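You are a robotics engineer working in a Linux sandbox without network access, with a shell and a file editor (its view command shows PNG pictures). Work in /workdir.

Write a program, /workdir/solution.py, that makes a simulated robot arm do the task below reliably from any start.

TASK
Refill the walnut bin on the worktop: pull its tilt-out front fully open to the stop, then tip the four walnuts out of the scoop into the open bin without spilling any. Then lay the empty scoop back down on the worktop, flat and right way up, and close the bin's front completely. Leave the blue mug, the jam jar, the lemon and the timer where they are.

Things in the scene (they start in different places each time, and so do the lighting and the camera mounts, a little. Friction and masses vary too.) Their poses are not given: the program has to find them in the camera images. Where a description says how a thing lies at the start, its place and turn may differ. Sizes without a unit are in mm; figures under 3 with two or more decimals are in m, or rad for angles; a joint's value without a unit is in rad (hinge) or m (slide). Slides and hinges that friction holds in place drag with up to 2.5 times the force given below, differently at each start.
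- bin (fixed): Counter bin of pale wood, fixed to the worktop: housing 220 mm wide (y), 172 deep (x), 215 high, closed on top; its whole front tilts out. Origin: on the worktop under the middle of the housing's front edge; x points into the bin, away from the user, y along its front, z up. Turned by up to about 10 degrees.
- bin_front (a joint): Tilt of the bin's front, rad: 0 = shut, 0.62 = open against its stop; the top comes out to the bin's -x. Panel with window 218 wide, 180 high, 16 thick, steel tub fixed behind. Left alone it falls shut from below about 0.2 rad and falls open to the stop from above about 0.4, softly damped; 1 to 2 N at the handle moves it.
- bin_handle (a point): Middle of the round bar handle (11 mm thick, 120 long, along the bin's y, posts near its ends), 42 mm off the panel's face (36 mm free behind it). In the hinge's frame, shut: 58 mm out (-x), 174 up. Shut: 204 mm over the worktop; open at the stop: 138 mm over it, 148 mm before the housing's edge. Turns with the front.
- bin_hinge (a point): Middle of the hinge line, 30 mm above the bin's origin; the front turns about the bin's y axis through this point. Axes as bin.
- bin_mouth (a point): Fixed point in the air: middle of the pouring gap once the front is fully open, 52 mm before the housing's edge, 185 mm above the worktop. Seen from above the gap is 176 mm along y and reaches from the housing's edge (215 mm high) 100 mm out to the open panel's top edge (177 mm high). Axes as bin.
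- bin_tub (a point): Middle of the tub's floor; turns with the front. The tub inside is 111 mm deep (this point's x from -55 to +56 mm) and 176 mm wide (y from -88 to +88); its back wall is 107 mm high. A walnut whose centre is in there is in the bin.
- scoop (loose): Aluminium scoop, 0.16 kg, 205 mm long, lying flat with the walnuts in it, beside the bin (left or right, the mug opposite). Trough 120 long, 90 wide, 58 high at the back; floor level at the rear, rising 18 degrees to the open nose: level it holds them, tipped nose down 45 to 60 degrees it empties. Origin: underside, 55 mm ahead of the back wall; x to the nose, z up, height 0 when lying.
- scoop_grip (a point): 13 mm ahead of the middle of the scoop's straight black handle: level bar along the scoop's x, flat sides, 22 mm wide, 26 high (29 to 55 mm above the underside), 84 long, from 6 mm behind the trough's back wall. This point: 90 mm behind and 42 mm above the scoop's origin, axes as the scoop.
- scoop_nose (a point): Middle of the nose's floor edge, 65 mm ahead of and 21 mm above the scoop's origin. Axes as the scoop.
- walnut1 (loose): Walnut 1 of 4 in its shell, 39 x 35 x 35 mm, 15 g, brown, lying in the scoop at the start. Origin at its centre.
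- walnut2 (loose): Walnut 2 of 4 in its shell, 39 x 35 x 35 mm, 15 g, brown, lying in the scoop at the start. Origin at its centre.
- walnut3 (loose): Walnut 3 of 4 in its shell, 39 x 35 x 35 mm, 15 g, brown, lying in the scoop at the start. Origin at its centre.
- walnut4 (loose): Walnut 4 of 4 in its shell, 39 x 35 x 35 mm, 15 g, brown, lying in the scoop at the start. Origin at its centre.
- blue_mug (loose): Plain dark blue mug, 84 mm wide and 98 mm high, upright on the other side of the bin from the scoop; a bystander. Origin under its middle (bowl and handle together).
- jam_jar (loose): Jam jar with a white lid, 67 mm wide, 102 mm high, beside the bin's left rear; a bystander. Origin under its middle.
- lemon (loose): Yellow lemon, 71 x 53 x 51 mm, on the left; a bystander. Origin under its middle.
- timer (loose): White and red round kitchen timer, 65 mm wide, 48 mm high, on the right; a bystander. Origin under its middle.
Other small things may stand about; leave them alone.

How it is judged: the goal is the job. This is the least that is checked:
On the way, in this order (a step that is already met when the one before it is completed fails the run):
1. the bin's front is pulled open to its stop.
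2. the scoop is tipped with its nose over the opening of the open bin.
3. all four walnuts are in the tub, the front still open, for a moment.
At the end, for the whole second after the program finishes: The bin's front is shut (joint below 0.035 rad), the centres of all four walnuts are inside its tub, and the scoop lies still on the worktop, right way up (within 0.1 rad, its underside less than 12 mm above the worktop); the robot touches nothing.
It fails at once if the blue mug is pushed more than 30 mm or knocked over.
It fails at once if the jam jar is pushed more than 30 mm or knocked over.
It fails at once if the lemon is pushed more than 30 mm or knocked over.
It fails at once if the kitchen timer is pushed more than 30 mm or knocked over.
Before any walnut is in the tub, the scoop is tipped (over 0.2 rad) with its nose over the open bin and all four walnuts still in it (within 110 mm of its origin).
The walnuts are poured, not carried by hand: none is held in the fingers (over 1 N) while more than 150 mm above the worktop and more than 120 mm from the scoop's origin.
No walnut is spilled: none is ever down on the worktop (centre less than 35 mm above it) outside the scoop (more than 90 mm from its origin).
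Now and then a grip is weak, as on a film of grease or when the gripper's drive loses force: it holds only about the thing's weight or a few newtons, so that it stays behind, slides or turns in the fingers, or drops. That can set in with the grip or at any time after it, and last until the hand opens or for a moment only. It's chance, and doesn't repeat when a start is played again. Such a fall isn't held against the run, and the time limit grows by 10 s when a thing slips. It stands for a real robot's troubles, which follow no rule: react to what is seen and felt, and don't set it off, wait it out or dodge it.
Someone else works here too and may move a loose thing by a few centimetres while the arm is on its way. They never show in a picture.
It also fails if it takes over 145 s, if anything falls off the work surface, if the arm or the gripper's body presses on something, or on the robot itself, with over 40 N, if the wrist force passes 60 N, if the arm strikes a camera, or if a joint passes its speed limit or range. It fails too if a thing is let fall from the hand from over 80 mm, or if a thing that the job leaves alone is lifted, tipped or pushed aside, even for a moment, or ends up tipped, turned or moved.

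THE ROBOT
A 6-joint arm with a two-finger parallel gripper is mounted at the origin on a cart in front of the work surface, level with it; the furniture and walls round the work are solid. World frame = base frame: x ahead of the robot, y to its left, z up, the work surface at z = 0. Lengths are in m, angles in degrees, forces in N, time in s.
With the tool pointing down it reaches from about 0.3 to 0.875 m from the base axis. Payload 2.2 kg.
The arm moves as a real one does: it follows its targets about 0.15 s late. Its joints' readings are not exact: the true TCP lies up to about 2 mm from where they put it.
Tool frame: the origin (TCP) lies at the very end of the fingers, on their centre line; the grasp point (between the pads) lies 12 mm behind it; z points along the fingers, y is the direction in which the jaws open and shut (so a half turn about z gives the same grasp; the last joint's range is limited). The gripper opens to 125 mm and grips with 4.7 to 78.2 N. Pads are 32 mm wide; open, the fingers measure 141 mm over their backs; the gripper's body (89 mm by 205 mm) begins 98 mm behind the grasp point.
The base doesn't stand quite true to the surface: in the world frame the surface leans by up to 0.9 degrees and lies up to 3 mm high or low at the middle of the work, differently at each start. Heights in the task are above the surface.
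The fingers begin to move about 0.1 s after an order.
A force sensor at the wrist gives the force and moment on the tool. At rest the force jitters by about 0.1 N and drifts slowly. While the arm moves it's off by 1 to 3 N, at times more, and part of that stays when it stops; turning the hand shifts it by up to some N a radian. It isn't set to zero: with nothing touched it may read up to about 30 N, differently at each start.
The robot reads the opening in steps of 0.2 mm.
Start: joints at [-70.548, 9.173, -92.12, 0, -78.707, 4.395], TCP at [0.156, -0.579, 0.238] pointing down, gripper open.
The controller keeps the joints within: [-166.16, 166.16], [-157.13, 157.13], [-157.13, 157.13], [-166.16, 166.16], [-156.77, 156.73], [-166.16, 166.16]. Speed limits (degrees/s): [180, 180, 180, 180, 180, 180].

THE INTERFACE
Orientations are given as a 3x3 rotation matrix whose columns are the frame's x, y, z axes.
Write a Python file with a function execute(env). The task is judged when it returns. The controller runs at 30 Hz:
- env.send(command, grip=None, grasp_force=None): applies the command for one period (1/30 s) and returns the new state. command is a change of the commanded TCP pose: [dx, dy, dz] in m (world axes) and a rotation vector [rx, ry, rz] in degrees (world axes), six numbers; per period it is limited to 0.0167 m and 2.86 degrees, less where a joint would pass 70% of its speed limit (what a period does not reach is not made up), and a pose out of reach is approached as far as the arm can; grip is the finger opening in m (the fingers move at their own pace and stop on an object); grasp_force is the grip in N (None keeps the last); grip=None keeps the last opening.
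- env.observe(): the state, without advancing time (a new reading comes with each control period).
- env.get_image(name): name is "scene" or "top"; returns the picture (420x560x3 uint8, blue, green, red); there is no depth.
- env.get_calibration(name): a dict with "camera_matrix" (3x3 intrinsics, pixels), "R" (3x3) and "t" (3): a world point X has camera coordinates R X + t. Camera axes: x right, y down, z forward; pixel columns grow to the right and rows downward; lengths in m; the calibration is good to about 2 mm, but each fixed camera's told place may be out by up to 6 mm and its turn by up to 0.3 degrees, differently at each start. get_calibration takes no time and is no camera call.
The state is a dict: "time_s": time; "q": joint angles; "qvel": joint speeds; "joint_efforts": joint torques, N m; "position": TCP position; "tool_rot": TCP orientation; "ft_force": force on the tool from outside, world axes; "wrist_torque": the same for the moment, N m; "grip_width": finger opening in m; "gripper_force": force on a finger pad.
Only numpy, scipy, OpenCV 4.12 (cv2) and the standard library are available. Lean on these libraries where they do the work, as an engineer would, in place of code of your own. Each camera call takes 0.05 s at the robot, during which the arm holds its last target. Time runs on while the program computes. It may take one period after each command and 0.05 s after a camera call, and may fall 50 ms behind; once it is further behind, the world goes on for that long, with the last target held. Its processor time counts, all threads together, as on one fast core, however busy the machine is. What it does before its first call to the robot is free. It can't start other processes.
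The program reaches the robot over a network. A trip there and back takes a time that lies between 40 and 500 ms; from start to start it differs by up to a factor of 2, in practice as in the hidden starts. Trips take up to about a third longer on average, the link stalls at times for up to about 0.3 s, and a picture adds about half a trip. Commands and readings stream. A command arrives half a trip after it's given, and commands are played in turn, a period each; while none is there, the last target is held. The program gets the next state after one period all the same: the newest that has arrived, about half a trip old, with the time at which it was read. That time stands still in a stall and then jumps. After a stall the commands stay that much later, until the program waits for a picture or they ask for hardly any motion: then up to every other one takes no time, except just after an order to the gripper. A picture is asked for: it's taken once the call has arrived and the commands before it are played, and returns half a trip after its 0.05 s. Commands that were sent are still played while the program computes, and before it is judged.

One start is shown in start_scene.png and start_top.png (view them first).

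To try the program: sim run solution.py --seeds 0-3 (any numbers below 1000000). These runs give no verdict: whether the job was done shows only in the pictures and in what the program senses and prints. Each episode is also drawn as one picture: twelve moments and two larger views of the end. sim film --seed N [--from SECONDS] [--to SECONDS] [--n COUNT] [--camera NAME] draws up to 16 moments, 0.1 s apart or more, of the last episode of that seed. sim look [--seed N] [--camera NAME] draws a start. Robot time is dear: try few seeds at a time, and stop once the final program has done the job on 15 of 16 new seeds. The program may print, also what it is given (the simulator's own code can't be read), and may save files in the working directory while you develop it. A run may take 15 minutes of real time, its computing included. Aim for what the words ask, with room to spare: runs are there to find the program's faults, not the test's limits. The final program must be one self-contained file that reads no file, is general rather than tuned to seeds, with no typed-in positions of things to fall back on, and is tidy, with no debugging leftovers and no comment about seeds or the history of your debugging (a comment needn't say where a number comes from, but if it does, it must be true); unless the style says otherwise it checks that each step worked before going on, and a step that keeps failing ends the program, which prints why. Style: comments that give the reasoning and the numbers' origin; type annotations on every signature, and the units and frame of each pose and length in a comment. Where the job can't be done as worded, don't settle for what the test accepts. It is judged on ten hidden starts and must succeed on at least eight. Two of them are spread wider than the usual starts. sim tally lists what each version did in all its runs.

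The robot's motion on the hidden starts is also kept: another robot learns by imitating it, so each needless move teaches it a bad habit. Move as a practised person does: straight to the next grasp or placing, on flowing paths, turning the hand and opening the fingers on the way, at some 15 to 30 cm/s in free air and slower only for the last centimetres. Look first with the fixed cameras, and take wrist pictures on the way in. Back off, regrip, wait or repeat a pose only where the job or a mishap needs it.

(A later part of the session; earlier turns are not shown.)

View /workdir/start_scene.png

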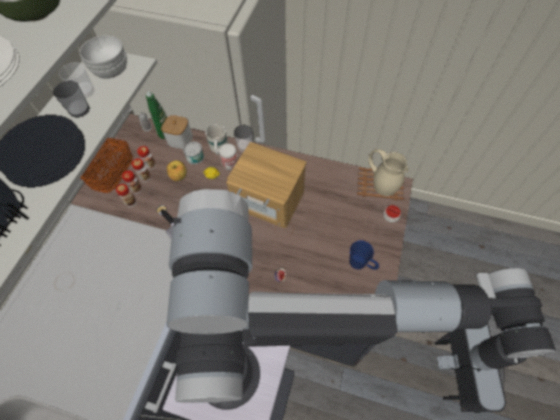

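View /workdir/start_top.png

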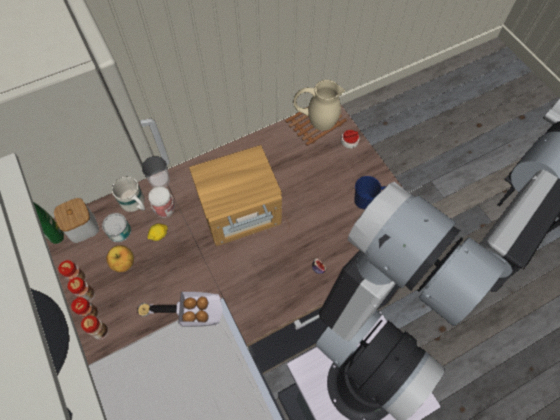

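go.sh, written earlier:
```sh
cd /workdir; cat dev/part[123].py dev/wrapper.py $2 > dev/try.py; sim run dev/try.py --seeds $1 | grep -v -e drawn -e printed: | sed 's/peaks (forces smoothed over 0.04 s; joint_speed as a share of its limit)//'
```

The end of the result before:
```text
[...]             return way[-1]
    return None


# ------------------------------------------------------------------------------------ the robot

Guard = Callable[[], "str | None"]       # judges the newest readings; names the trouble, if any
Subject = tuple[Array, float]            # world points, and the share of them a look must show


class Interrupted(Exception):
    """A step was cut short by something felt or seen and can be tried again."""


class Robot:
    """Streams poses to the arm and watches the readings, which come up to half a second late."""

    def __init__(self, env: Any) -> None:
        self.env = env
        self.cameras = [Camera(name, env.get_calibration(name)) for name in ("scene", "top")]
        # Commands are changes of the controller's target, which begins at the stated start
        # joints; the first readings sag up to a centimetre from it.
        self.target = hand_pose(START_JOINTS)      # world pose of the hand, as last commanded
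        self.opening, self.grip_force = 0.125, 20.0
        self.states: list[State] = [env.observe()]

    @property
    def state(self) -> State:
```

```bash
cd /workdir && cat dev/part1.py
```

```bash
cd /workdir && cat dev/part2.py
```

```bash
cd /workdir && cat dev/part3.py; cat dev/t15.py; cat dev/go.sh
```

```text
"""Refill a tilt-out bin with the walnuts from a scoop.

Steps: find the bin and the scoop with the two fixed cameras, pull the front open by its bar,
take the scoop by its handle, pour, lay the scoop back down, and guide the front shut.

Conventions: lengths are in m, angles in rad, forces in N and times in s unless a name or comment
says otherwise. "World" is the robot's base frame (x ahead, y left, z up, worktop at z = 0).
  * A *pose* is the array [x, y, z, yaw, pitch]: a place in the world and the rotation
    Rz(yaw) Ry(pitch). Positive pitch takes the frame's x axis down. Yaw is never wrapped along a
    path, so it also says which way round the hand turns.
  * The *hand frame* has its origin at the TCP, y along the jaws' travel and z up the fingers
    toward the wrist. Pitch 0 is thus the tool pointing straight down.
  * The bin's and the scoop's frames are those of the task description.
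"""
from __future__ import annotations

import itertools
from dataclasses import dataclass
from typing import Any, Callable, Iterable, Iterator, Sequence

import cv2
import numpy as np
from scipy.ndimage import convolve1d
from scipy.optimize import minimize
from scipy.spatial.transform import Rotation

Array = np.ndarray
State = dict[str, Any]

# Worker threads would all be charged to the robot's clock, and the images are small.
cv2.setNumThreads(1)


class StepFailed(Exception):
    """A step did not work and cannot be repaired; the message says why."""


# ------------------------------------------------------------------------------------ geometry

def rotation(pose: Array) -> Array:
    """Rotation matrices (..., 3, 3), frame to world, of poses (..., 5)."""
    cy, sy = np.cos(pose[..., 3]), np.sin(pose[..., 3])
    cp, sp = np.cos(pose[..., 4]), np.sin(pose[..., 4])
    entries = [cy * cp, -sy, cy * sp, sy * cp, cy, sy * sp, -sp, 0 * cy, cp]
    return np.stack(entries, -1).reshape(pose.shape[:-1] + (3, 3))


def to_world(pose: Array, points: Any) -> Array:
    """World places (..., n, 3) of points (n, 3) given in the frames of poses (..., 5)."""
    return np.atleast_2d(points) @ np.swapaxes(rotation(pose), -1, -2) + pose[..., None, :3]


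def to_local(pose: Array, points: Array) -> Array:
    """World points (..., 3) expressed in the frame of one pose."""
    return (points - pose[:3]) @ rotation(pose)


def shifted(pose: Array, offset: Sequence[float], yaw: float = 0.0, pitch: float = 0.0) -> Array:
    """The pose moved by an offset given in its own frame, with angles added to its own."""
    return np.r_[to_world(pose, offset)[0], pose[3] + yaw, pose[4] + pitch]


def raised(pose: Array, height: float) -> Array:
    """The pose moved up along the world's z."""
    return pose + [0, 0, height, 0, 0]


def wrap(angle: Any) -> Any:
    """The same direction as an angle in [-pi, pi)."""
    return (angle + np.pi) % (2 * np.pi) - np.pi


def grid(xs: Iterable[float], ys: Iterable[float], zs: Iterable[float]) -> Array:
    """All combinations as points (n, 3); two values on each axis give the corners of a box."""
    return np.array(list(itertools.product(xs, ys, zs)), float)


# ------------------------------------------------------------------------------------ the things
# Sizes are from the task description unless marked "seen", which means read off camera images.

HINGE_HEIGHT = 0.030                       # above the bin's origin
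OPEN_TILT = 0.62                           # the front against its stop
BAR = (-0.058, 0.0, 0.174)                 # middle of the bar handle, front's frame
BAR_THICKNESS = 0.011
HOUSING = ((0.0, 0.172), (-0.110, 0.110), (0.0, 0.215))      # x, y, z ranges, bin frame
PANEL = ((-0.016, 0.0), (-0.109, 0.109), (0.0, 0.180))       # front's frame
BAR_BOX = ((-0.064, -0.016), (-0.060, 0.060), (0.168, 0.180))  # bar and posts, front's frame
TUB = ((0.0, 0.115), (-0.090, 0.090), (0.0, 0.130))          # front's frame; mean height of its sides

SCOOP_GRIP = np.array([-0.090, 0.0, 0.042])                  # scoop frame
SCOOP_NOSE = np.array([0.065, 0.0, 0.021])                   # scoop frame
SCOOP_BOXES = [((-0.055, 0.065), (-0.045, 0.045), (0.0, 0.058)),      # trough, scoop frame
               ((-0.145, -0.055), (-0.011, 0.011), (0.029, 0.055))]   # handle
# Corners of the handle's black part, scoop frame. Its bevels and its bright end cap are seen.
SCOOP_HANDLE = np.vstack([grid((-0.138, -0.063), (-0.010, 0.010), (0.036, 0.048)),
                          grid((-0.138, -0.063), (-0.005, 0.005), (0.030, 0.054))])
# Corners of the trough, scoop frame. How the sides narrow and fall toward the nose is seen.
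SCOOP_TROUGH = np.vstack([grid([-0.055], (-0.045, 0.045), (0.0, 0.058)),
                          grid([0.0], (-0.045, 0.045), (0.0, 0.052)),
                          grid([0.055], (-0.040, 0.040), (0.019, 0.036)),
                          grid([0.065], (-0.022, 0.022), [0.021])])
SCOOP_LOAD = grid((-0.050, 0.024), (-0.037, 0.037), (0.008, 0.030))    # where walnuts lie; seen


def front_pose(bin_pose: Array, tilt: float) -> Array:
    """World pose of the front's frame: at the hinge, with the bin's axes when shut."""
    return shifted(bin_pose, (0, 0, HINGE_HEIGHT), pitch=-tilt)


# ------------------------------------------------------------------------------------ the arm
# Link lengths from a least-squares fit of reported TCP poses to reported joint angles.
SHOULDER_HEIGHT, UPPER_ARM, FOREARM, TOOL_LENGTH = 0.3396, 0.4041, 0.5444, 0.3934
ARM_OFFSET = 0.0159        # the forearm's plane lies this far left of the base axis
WRIST_OFFSET = -0.0618     # the tool's axis lies this far beside the forearm, along joint 5
JOINT_AXES = np.array([[0, 0, 1], [0, 1, 0], [0, -1, 0], [0, 0, 1], [0, -1, 0], [0, 0, 1]], float)
JOINT_STEPS = np.array([[0, 0, 0], [0, ARM_OFFSET, SHOULDER_HEIGHT], [0, 0, UPPER_ARM],
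                        [0, 0, FOREARM], [0, WRIST_OFFSET, 0], [0, 0, TOOL_LENGTH]])
JOINT_LIMITS = np.radians([166.16, 157.13, 157.13, 166.16, 156.73, 166.16])
START_JOINTS = np.radians([-70.548, 9.173, -92.12, 0, -78.707, 4.395])
HAND_TO_TOOL = np.diag([1.0, -1.0, -1.0])      # the interface's tool frame has z along the fingers
HAND_TO_FLANGE = np.diag([-1.0, 1.0, -1.0])    # the last link's frame is that, half turned
PAD_CENTRE = 0.012                             # the grasp point, up the fingers from the TCP

# Outline of the arm as capsules (link, one end, other end, radius) in the links' frames; seen.
ARM_CAPSULES = [(0, (0, 0, 0.0), (0, 0, 0.30), 0.085),
                (1, (0, -0.04, 0), (0, 0.12, 0), 0.080),
                (1, (0, 0.13, 0), (0, 0.13, UPPER_ARM), 0.055),
                (2, (0, 0.0, 0), (0, 0.135, 0), 0.072),
                (2, (0, -0.020, 0), (0, -0.010, 0.31), 0.052),
                (2, (0, 0, 0.31), (0, 0, FOREARM - 0.08), 0.048),
                (3, (0, -0.06, 0), (0, 0.025, 0), 0.050),
                (4, (0, 0, 0), (0, 0, TOOL_LENGTH - 0.21), 0.031)]
# x, y, z ranges in the hand frame. How the 89 mm divide into body and side bracket is seen.
HAND_BODY = ((-0.028, 0.028), (-0.103, 0.103), (0.110, 0.215))
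HAND_BRACKET = ((-0.063, -0.028), (-0.018, 0.018), (0.110, 0.150))
FINGER_HALF_WIDTH, FINGER_THICKNESS = 0.016, 0.008


def link_frames(joints: Array) -> list[tuple[Array, Array]]:
    """World origin (..., 3) and rotation (..., 3, 3) of each link, for joint angles (..., 6)."""
    origin, turn, frames = np.zeros(joints.shape[:-1] + (3,)), np.eye(3), []
    for i in range(6):
        origin = origin + turn @ JOINT_STEPS[i]
        turn = turn @ Rotation.from_rotvec(joints[..., i, None] * JOINT_AXES[i]).as_matrix()
        frames.append((origin, turn))
    return frames


def hand_pose(joints: Array) -> Array:
    """World pose of the hand for one set of joint angles (yaw within a half turn of the arm)."""
    origin, turn = link_frames(joints)[-1]
    turn = turn @ HAND_TO_FLANGE
    yaw, nominal = np.arctan2(-turn[0, 1], turn[1, 1]), joints[0] - joints[5]
    return np.r_[origin, nominal + wrap(yaw - nominal), np.arctan2(-turn[2, 0], turn[2, 2])]


def solve_joints(poses: Array) -> Array:
    """Joint angles (n, 6), elbow up, for hand poses (n, 5); a straight elbow if out of reach.

    The wrist offset rules out a closed form, but it is small: guess the direction of joint 5,
    solve as for a spherical wrist, and repeat. Joint 6 is unwound to agree with the pose's yaw.
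    """
    flange = rotation(poses) @ HAND_TO_FLANGE
    wrist = poses[:, :3] - TOOL_LENGTH * flange[:, :, 2]
    azimuth = np.arctan2(wrist[:, 1], wrist[:, 0])
    axis5 = np.c_[-np.sin(azimuth), np.cos(azimuth), 0 * azimuth]
    for _ in range(4):
        x, y, z = (wrist - WRIST_OFFSET * axis5 - [0, 0, SHOULDER_HEIGHT]).T
        out = np.sqrt(np.maximum(x * x + y * y - ARM_OFFSET ** 2, 1e-6))
        q1 = np.arctan2(y, x) - np.arctan2(ARM_OFFSET, out)
        cosine = (out ** 2 + z ** 2 - UPPER_ARM ** 2 - FOREARM ** 2) / (2 * UPPER_ARM * FOREARM)
        bend = np.arccos(np.clip(cosine, -1, 1))
        q2 = np.arctan2(out, z) - np.arctan2(FOREARM * np.sin(bend),
                                             UPPER_ARM + FOREARM * np.cos(bend))
        forearm = rotation(np.c_[np.zeros((len(poses), 3)), q1, q2 + bend])
        rest = np.swapaxes(forearm, 1, 2) @ flange
        q4 = np.arctan2(rest[:, 1, 2], rest[:, 0, 2])
        axis5 = forearm[:, :, 1] * np.cos(q4)[:, None] - forearm[:, :, 0] * np.sin(q4)[:, None]
    q5 = -np.arccos(np.clip(rest[:, 2, 2], -1, 1))
    nominal = q1 - poses[:, 3]
    q6 = nominal + wrap(np.arctan2(rest[:, 2, 1], -rest[:, 2, 0]) - nominal)
    return np.c_[q1, q2, -bend, q4, q5, q6]


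def finger_boxes(opening: float) -> list[tuple]:
    """x, y, z ranges of the two fingers in the hand frame, for a given opening."""
    return [((-FINGER_HALF_WIDTH, FINGER_HALF_WIDTH), (y, y + FINGER_THICKNESS), (0.0, 0.110))
            for y in (opening / 2, -opening / 2 - FINGER_THICKNESS)]


# ------------------------------------------------------------------------------------ seeing

WORK_AREA = ((0.24, 0.92), (-0.52, 0.56))    # world x and y ranges searched: the arm's reach


class Camera:
    """A fixed pinhole camera."""

    def __init__(self, name: str, calibration: dict[str, Any]) -> None:
        self.name = name
        self.matrix = np.asarray(calibration["camera_matrix"], float)
        self.turn = np.asarray(calibration["R"], float)
        self.place = -self.turn.T @ np.asarray(calibration["t"], float)    # world

    def project(self, points: Array) -> Array:
        """Pixels (..., 2) of world points (..., 3)."""
        rays = (points - self.place) @ (self.matrix @ self.turn).T
        return rays[..., :2] / rays[..., 2:]

    def pixels_per_metre(self, point: Array) -> float:
        """Image scale at the distance of a world point."""
        return self.matrix[0, 0] / max((point - self.place) @ self.turn[2], 0.1)

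    def plan_view(self, image: Array, height: float, cell: float) -> Array:
        """WORK_AREA at a height, as from above: columns along world x, rows along y, `cell` apart."""
        (x0, x1), (y0, y1) = WORK_AREA
        plane = np.c_[[cell, 0, 0], [0, cell, 0], np.array([x0, y0, height]) - self.place]
        size = round((x1 - x0) / cell), round((y1 - y0) / cell)
        return cv2.warpPerspective(image, self.matrix @ self.turn @ plane, size,
                                   flags=cv2.INTER_LINEAR | cv2.WARP_INVERSE_MAP)


def fill_hull(mask: Array, pixels: Array, value: float = 1) -> None:
    """Paint the convex hull of pixels (n, 2) into a mask."""
    hull = cv2.convexHull(np.round(pixels * 16).astype(np.int32))
    cv2.fillConvexPoly(mask, hull, value, shift=4)


def sample(image: Array, pixels: Array) -> Array:
    """Interpolated values of a float image at pixels (n, 2) or (m, n, 2); zero outside it."""
    rows = pixels.reshape((-1,) + pixels.shape[-2:]).astype(np.float32)
    return cv2.remap(image, rows, None, cv2.INTER_LINEAR).reshape(pixels.shape[:-1] + image.shape[2:])


def ramp(values: Array, low: float, high: float) -> Array:
    """0 at `low`, 1 at `high`, and clipped beyond: a soft threshold."""
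    return np.clip((values - low) / (high - low), 0, 1)


def hidden_by_arm(camera: Camera, joints: Array, opening: float) -> Array:
    """Mask (420, 560) of the pixels that the arm covers, with 2 px to spare."""
    mask = np.zeros((420, 560), np.uint8)
    frames = link_frames(joints)
    ring = np.array([[np.cos(a), np.sin(a)] for a in np.arange(12) * np.pi / 6])
    for link, *ends, radius in ARM_CAPSULES:
        origin, turn = frames[link]
        points = [origin + turn @ end for end in ends]
        fill_hull(mask, np.vstack([camera.project(p) + ring * radius * camera.pixels_per_metre(p)
                                   for p in points]))
    hand = hand_pose(joints)
    for box in [HAND_BODY, HAND_BRACKET, *finger_boxes(opening)]:
        fill_hull(mask, camera.project(to_world(hand, grid(*box))))
    return cv2.dilate(mask, np.ones((5, 5), np.uint8))


class View:
    """One picture, sorted into soft (0 to 1) maps of the materials that matter.

    Colours are taken relative to the worktop's own in the same picture, which cancels the
    brightness and tint of the light. The thresholds lie between the values seen for each material.
    """

    def __init__(self, camera: Camera, image: Array, joints: Array, opening: float) -> None:
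        self.camera = camera
        self.clear_of_arm = 1 - hidden_by_arm(camera, joints, opening).astype(np.float32)
        self.visible = self.clear_of_arm.copy()
        # The worktop is the commonest thing in the middle of the work area.
        spots = camera.project(grid(np.linspace(0.3, 0.8, 26), np.linspace(-0.35, 0.35, 36), [0]))
        colour = cv2.GaussianBlur(image.astype(np.float32), (0, 0), 0.6) + 4
        worktop = np.median(sample(colour, spots)[sample(self.visible, spots) > 0.99], axis=0)
        blue, green, red = cv2.split(cv2.log(colour / worktop.astype(np.float32)))
        light = (blue + green + red) / 3      # log brightness over the worktop's
        warmth = red - blue                   # log red-to-blue ratio; the grain hardly shows in it
        # The far limits of warmth keep out the dark blue mug and the lemon.
        self.black = ramp(light, -0.22, -0.55) * ramp(warmth, 0.3, 0.1) * ramp(warmth, -1.0, -0.7)
        self.nut = ramp(warmth, 0.12, 0.32) * ramp(warmth, 1.4, 1.1)
        self.pale_wood = ramp(red, -0.15, 0.35) * ramp(warmth, 0.03, 0.33)
        # Anything but worktop. Closing fills the seam where walnut and metal blur to its colour.
        self.thing = cv2.morphologyEx(np.maximum(ramp(warmth, -0.05, -0.17), ramp(warmth, 0.12, 0.32)),
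                                      cv2.MORPH_CLOSE, np.ones((3, 3), np.uint8))

    def hide_bin(self, bin_pose: Array, tilt: float) -> None:
        """Mark what the bin covers as not visible, so that it isn't mistaken for the scoop."""
        front = front_pose(bin_pose, tilt)
        for pose, box in ((bin_pose, HOUSING), (front, PANEL), (front, BAR_BOX), (front, TUB)):
            fill_hull(self.visible, self.camera.project(to_world(pose, grid(*box))), 0)


def level_pose(place: Sequence[float]) -> Array:
    """World pose of a thing standing on the worktop at (x, y, yaw)."""
    return np.array([place[0], place[1], 0.0, place[2], 0.0])


def refine(score: Callable[[Array], float], pose: Array) -> tuple[Array, float]:
    """The level world pose near `pose` with the highest score, and that score."""
    scale = np.array([0.008, 0.008, 0.08])      # first steps: about one cell of the coarse search
    start = pose[[0, 1, 3]]
    best = minimize(lambda step: -score(level_pose(start + step * scale)), np.zeros(3),
                    method="Nelder-Mead",
                    options={"initial_simplex": np.vstack([np.zeros(3), np.eye(3)]) - 0.25,
                             "xatol": 0.04, "fatol": np.inf, "maxfev": 120})
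    return level_pose(start + best.x * scale), -best.fun


def coarse_search(plan: Array, template: Array, cell: float, yaws: Array,
                  allowed: Array | None = None) -> Array:
    """Level world pose at which a square template, centred on its origin, best fits a plan view."""
    half = len(template) // 2
    padded = cv2.copyMakeBorder(plan, half, half, half, half, cv2.BORDER_CONSTANT)
    best, pose = -np.inf, np.zeros(5)
    for yaw in yaws:
        turn = cv2.getRotationMatrix2D((half, half), -np.degrees(yaw), 1)
        fits = cv2.matchTemplate(padded, cv2.warpAffine(template, turn, template.shape[:2]),
                                 cv2.TM_CCORR)
        _, fit, _, (column, row) = cv2.minMaxLoc(fits, allowed)
        if fit > best:
            best = fit
            pose = level_pose((WORK_AREA[0][0] + column * cell, WORK_AREA[1][0] + row * cell, yaw))
    return pose


def template_axes(reach: float, cell: float) -> tuple[Array, Array]:
    """x and y, in the thing's own frame, of the cells of a square template."""
    steps = np.arange(-round(reach / cell), round(reach / cell) + 1) * cell
    return tuple(np.meshgrid(steps, steps))


def find_bin_in(view: View) -> tuple[Array, float]:
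    """World pose of the shut bin from the outline of its lit top, and that outline's contrast."""
    cell, top = 0.008, HOUSING[2][1]
    near, far, side = PANEL[0][0], HOUSING[0][1], HOUSING[1][1]
    x, y = template_axes(0.26, cell)
    outside = np.maximum(np.maximum(near - x, x - far), abs(y) - side)
    template = np.where(outside < 0, 1, np.where(outside < 0.03, -1, 0)).astype(np.float32)
    plan = view.camera.plan_view(view.pale_wood * view.visible, top, cell)
    pose = coarse_search(plan, template, cell, np.radians(np.arange(-20, 21, 5)))

    def outline(grow: float) -> Array:
        """Points round the top, bin frame, `grow` outside its edge; the panel's is 5 mm lower."""
        along, across = np.linspace(0.01, far - 0.01, 20), np.linspace(-0.1, 0.1, 20)
        return np.vstack([grid(along, (-side - grow, side + grow), [top]),
                          grid([far + grow], across, [top]),
                          grid([near - grow], across, [HINGE_HEIGHT + PANEL[2][1]])])

    points = np.vstack([outline(-0.004), outline(0.004)])

    def contrast(pose: Array) -> float:
        inner, outer = np.split(sample(view.pale_wood, view.camera.project(to_world(pose, points))), 2)
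        return float(np.mean(inner - outer))

    return refine(contrast, pose)


def find_bin(views: Sequence[View]) -> Array:
    """World pose of the shut bin, averaged over the cameras.

    Each camera's calibration is out by some millimetres, the mean by less. Each camera is then
    moved to agree with that mean, so that later looks with only one of them gain from it too.
    """
    found = [(view, *find_bin_in(view)) for view in views]
    found = [(view, pose) for view, pose, contrast in found if contrast > 0.25]
    if not found:
        raise StepFailed("the bin is not to be seen")
    mean = np.mean([pose for _, pose in found], axis=0)
    if np.linalg.norm(found[0][1][:2] - mean[:2]) > 0.016:
        raise StepFailed("the cameras disagree about where the bin is")
    for view, pose in found:
        view.camera.place[:2] += mean[:2] - pose[:2]
    return mean


class ScoopFit:
    """Scores poses of the scoop by painting its handle and trough over one view."""
    ZOOM = 2           # the crop is enlarged so that the painted outline is finer than a pixel
    REACH = 0.21       # from the scoop's origin: the handle's end, plus room for the search

    def __init__(self, view: View, near: Array) -> None:
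        self.camera = view.camera
        scale = self.camera.pixels_per_metre(near[:3])
        self.corner = self.camera.project(near[:3]) - self.REACH * scale
        size = round(2 * self.REACH * scale * self.ZOOM)
        crop = np.c_[np.eye(2) / self.ZOOM, self.corner]
        self.visible, black, thing, self.nut = (
            cv2.warpAffine(image, crop, (size, size), flags=cv2.INTER_LINEAR | cv2.WARP_INVERSE_MAP)
            for image in (view.visible, view.black, view.thing, view.nut))
        # +1 where a pixel looks like the part, -1 where it doesn't, 0 where the arm is in the way.
        self.votes = [(2 * black - 1) * self.visible, (2 * thing - 1) * self.visible]
        # The handle counts most, as it is small and is what gets gripped. The walnuts place the
        # trough where it has no outline, as on the grey side counter.
        self.weights = [5 * self.votes[0], self.votes[1], 2 * self.nut * self.visible]

    def masks(self, pose: Array) -> list[Array]:
        """Pixels of the handle, the trough and its load, for a world pose of the scoop."""
        masks = [np.zeros_like(self.visible) for _ in range(3)]
        parts = [(self.camera.project(to_world(pose, part)) - self.corner) * self.ZOOM
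                 for part in (SCOOP_HANDLE, SCOOP_TROUGH, SCOOP_LOAD)]
        for mask, part in zip(masks, parts):
            fill_hull(mask, part)
        fill_hull(masks[1], parts[0], 0)
        return masks

    def tally(self, pose: Array) -> Array:
        """Sums over the handle (column 0) and trough (1): votes, walnut, visible and all pixels."""
        layers = self.nut * self.visible, self.visible, np.ones_like(self.visible)
        return np.array([[np.vdot(mask, layer) for layer in (votes, *layers)]
                         for mask, votes in zip(self.masks(pose), self.votes)]).T

    def score(self, pose: Array) -> float:
        """How well a world pose of the scoop explains the view."""
        return float(sum(map(np.vdot, self.masks(pose), self.weights)))


def scoop_template(cell: float) -> Array:
    """The scoop from above, as weights for the maps black, thing and nut.

    Each part is weighed against its surroundings, so that large even areas score nothing.
    """
    x, y = template_axes(0.17, cell)
    handle = (x > -0.140) & (x < -0.064) & (abs(y) < 0.012)
    trough = (x > -0.055) & (x < 0.060) & (abs(y) < 0.044)
    load = trough & (x < 0.025) & (abs(y) < 0.036)
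    by_handle = (x > -0.140) & (x < -0.064) & (abs(y) > 0.022) & (abs(y) < 0.040)
    by_trough = (x > -0.060) & (x < 0.090) & (abs(y) < 0.074) & ((x > 0.075) | (abs(y) > 0.058))
    pairs = (handle, by_handle | trough), (trough, by_trough | by_handle), (load, trough & ~load)
    return np.dstack([part / part.sum() - rest / rest.sum() for part, rest in pairs]).astype(np.float32)


@dataclass
class Sighting:
    """The scoop as seen lying level on the worktop."""
    pose: Array            # world
    loaded: bool           # whether any walnut is in it
    handle_seen: float     # the share of its handle that was in sight


def find_scoop(views: Sequence[View], near: Array | None = None) -> Sighting | None:
    """The scoop anywhere, or within 7 cm and 36 degrees of the world pose `near`; else None."""
    cell = 0.007
    total = sum(view.camera.plan_view(np.dstack([view.black, view.thing, view.nut, view.visible])
                                      * view.visible[..., None], 0.035, cell) for view in views)
    plan = total[..., :3] / np.maximum(total[..., 3:], 1)      # mean of the views that see a cell
    yaws, allowed = np.radians(np.arange(-180, 180, 12)), None
    if near is not None:
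        rows, columns = np.indices(plan.shape[:2]) * cell
        away = np.hypot(WORK_AREA[0][0] + columns - near[0], WORK_AREA[1][0] + rows - near[1])
        yaws, allowed = near[3] + np.radians(np.arange(-36, 37, 9)), np.uint8(away < 0.07)
    guesses = [coarse_search(plan, scoop_template(cell), cell, yaws, allowed)]
    fits = [ScoopFit(view, guesses[0] if near is None else near) for view in views]

    def score(pose: Array) -> float:
        return sum(fit.score(pose) for fit in fits)

    # The template can be misled where the arm hides much, so the last known pose competes too.
    guesses += [] if near is None else [near]
    pose, _ = max((refine(score, guess) for guess in guesses), key=lambda found: found[1])
    votes, nut, visible, whole = np.stack([fit.tally(pose) for fit in fits], axis=1)
    agreement = votes.sum(0) / np.maximum(visible.sum(0), 1)       # -1 to 1; handle, trough
    seen = (visible / np.maximum(whole, 1)).max(0)
    nut_share = nut[:, 1].sum() / max(visible[:, 1].sum(), 1)
    print('scoop',[v.camera.name for v in views],pose[[0,1,3]].round(4),agreement.round(2),seen.round(2),nut_share.round(3)) #DBG
    # Near the last known pose there is little to mistake for it, so a fainter handle will do.
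    if agreement[0] < (0.1 if near is None else -0.2) or agreement[1] < 0.55 or seen.min() < 0.25 or seen.sum() < 0.9:
        return None
    # Four walnuts cover about a quarter of the trough's outline, and so one about 6 %.
    return Sighting(pose, bool(nut_share > 0.02), float(seen[0]))


def panel_edge(bin_pose: Array, tilt: float, inset: float = 0.0) -> Array:
    """World points along the outer edge of the panel's top face, moved `inset` onto that face."""
    points = grid([PANEL[0][0] + inset], np.linspace(-0.1, 0.1, 30), [PANEL[2][1]])
    return to_world(front_pose(bin_pose, tilt), points)


def measure_tilt(views: Sequence[View], bin_pose: Array) -> float | None:
    """Tilt of the bin's front, from the lit top edge of its panel; None if that isn't seen."""
    # It can rest only near its two ends, and in between the window's frame would mislead.
    tilts, contrasts = np.r_[-0.03:0.2:0.01, 0.5:OPEN_TILT + 0.08:0.01], []
    for tilt in tilts:
        inner, outer = (panel_edge(bin_pose, tilt, inset) for inset in (0.004, -0.004))
        contrasts.append(0.0)
        for view in views:
            on, off = view.camera.project(inner), view.camera.project(outer)
            weights = sample(view.clear_of_arm, on) * sample(view.clear_of_arm, off)
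            steps = sample(view.pale_wood, on) - sample(view.pale_wood, off)
            contrasts[-1] = max(contrasts[-1], weights @ steps / max(weights.sum(), 8))
    print('tilt', tilts[np.argmax(contrasts)].round(2), round(float(max(contrasts)),2)) #DBG
    return float(tilts[np.argmax(contrasts)]) if max(contrasts) > 0.2 else None


def tub_bottom(bin_pose: Array) -> Array:
    """World points where walnuts come to rest in the open tub: the corner of floor and panel."""
    points = grid((0.015, 0.021), np.linspace(-0.075, 0.075, 31), [0.028])
    return to_world(front_pose(bin_pose, OPEN_TILT), points)


def walnuts_show_in_tub(views: Sequence[View], bin_pose: Array) -> bool:
    """Whether the bottom of the open tub, bare steel when empty, shows the walnuts' colour."""
    nut = 0.0
    for view in views:
        pixels = view.camera.project(tub_bottom(bin_pose))
        nut += sample(view.clear_of_arm, pixels) @ sample(view.nut, pixels)
    print('tub',round(float(nut),1)) #DBG
    return nut > 2         # one walnut in full view covers about ten of the points


def free_distance(views: Sequence[View], scoop: Array) -> Callable[[Array], Array]:
    """A function from world points (m, n, 3) to their level distance from any other thing.

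    A spot counts as free if some view shows only worktop there, or the scoop at its world pose.
    """
    cell, free = 0.004, False
    for view in views:
        worktop = (1 - view.thing) * (1 - view.black)
        for box in SCOOP_BOXES:
            grown = grid(*(np.array(box) + [-0.008, 0.008]))
            fill_hull(worktop, view.camera.project(to_world(scoop, grown)))
        free = free | (view.camera.plan_view(worktop * view.visible, 0.0, cell) > 0.4)
    distances = cv2.distanceTransform(np.uint8(free), cv2.DIST_L2, 5) * cell
    return lambda points: sample(distances, (points[..., :2] - np.array(WORK_AREA)[:, 0]) / cell)
```

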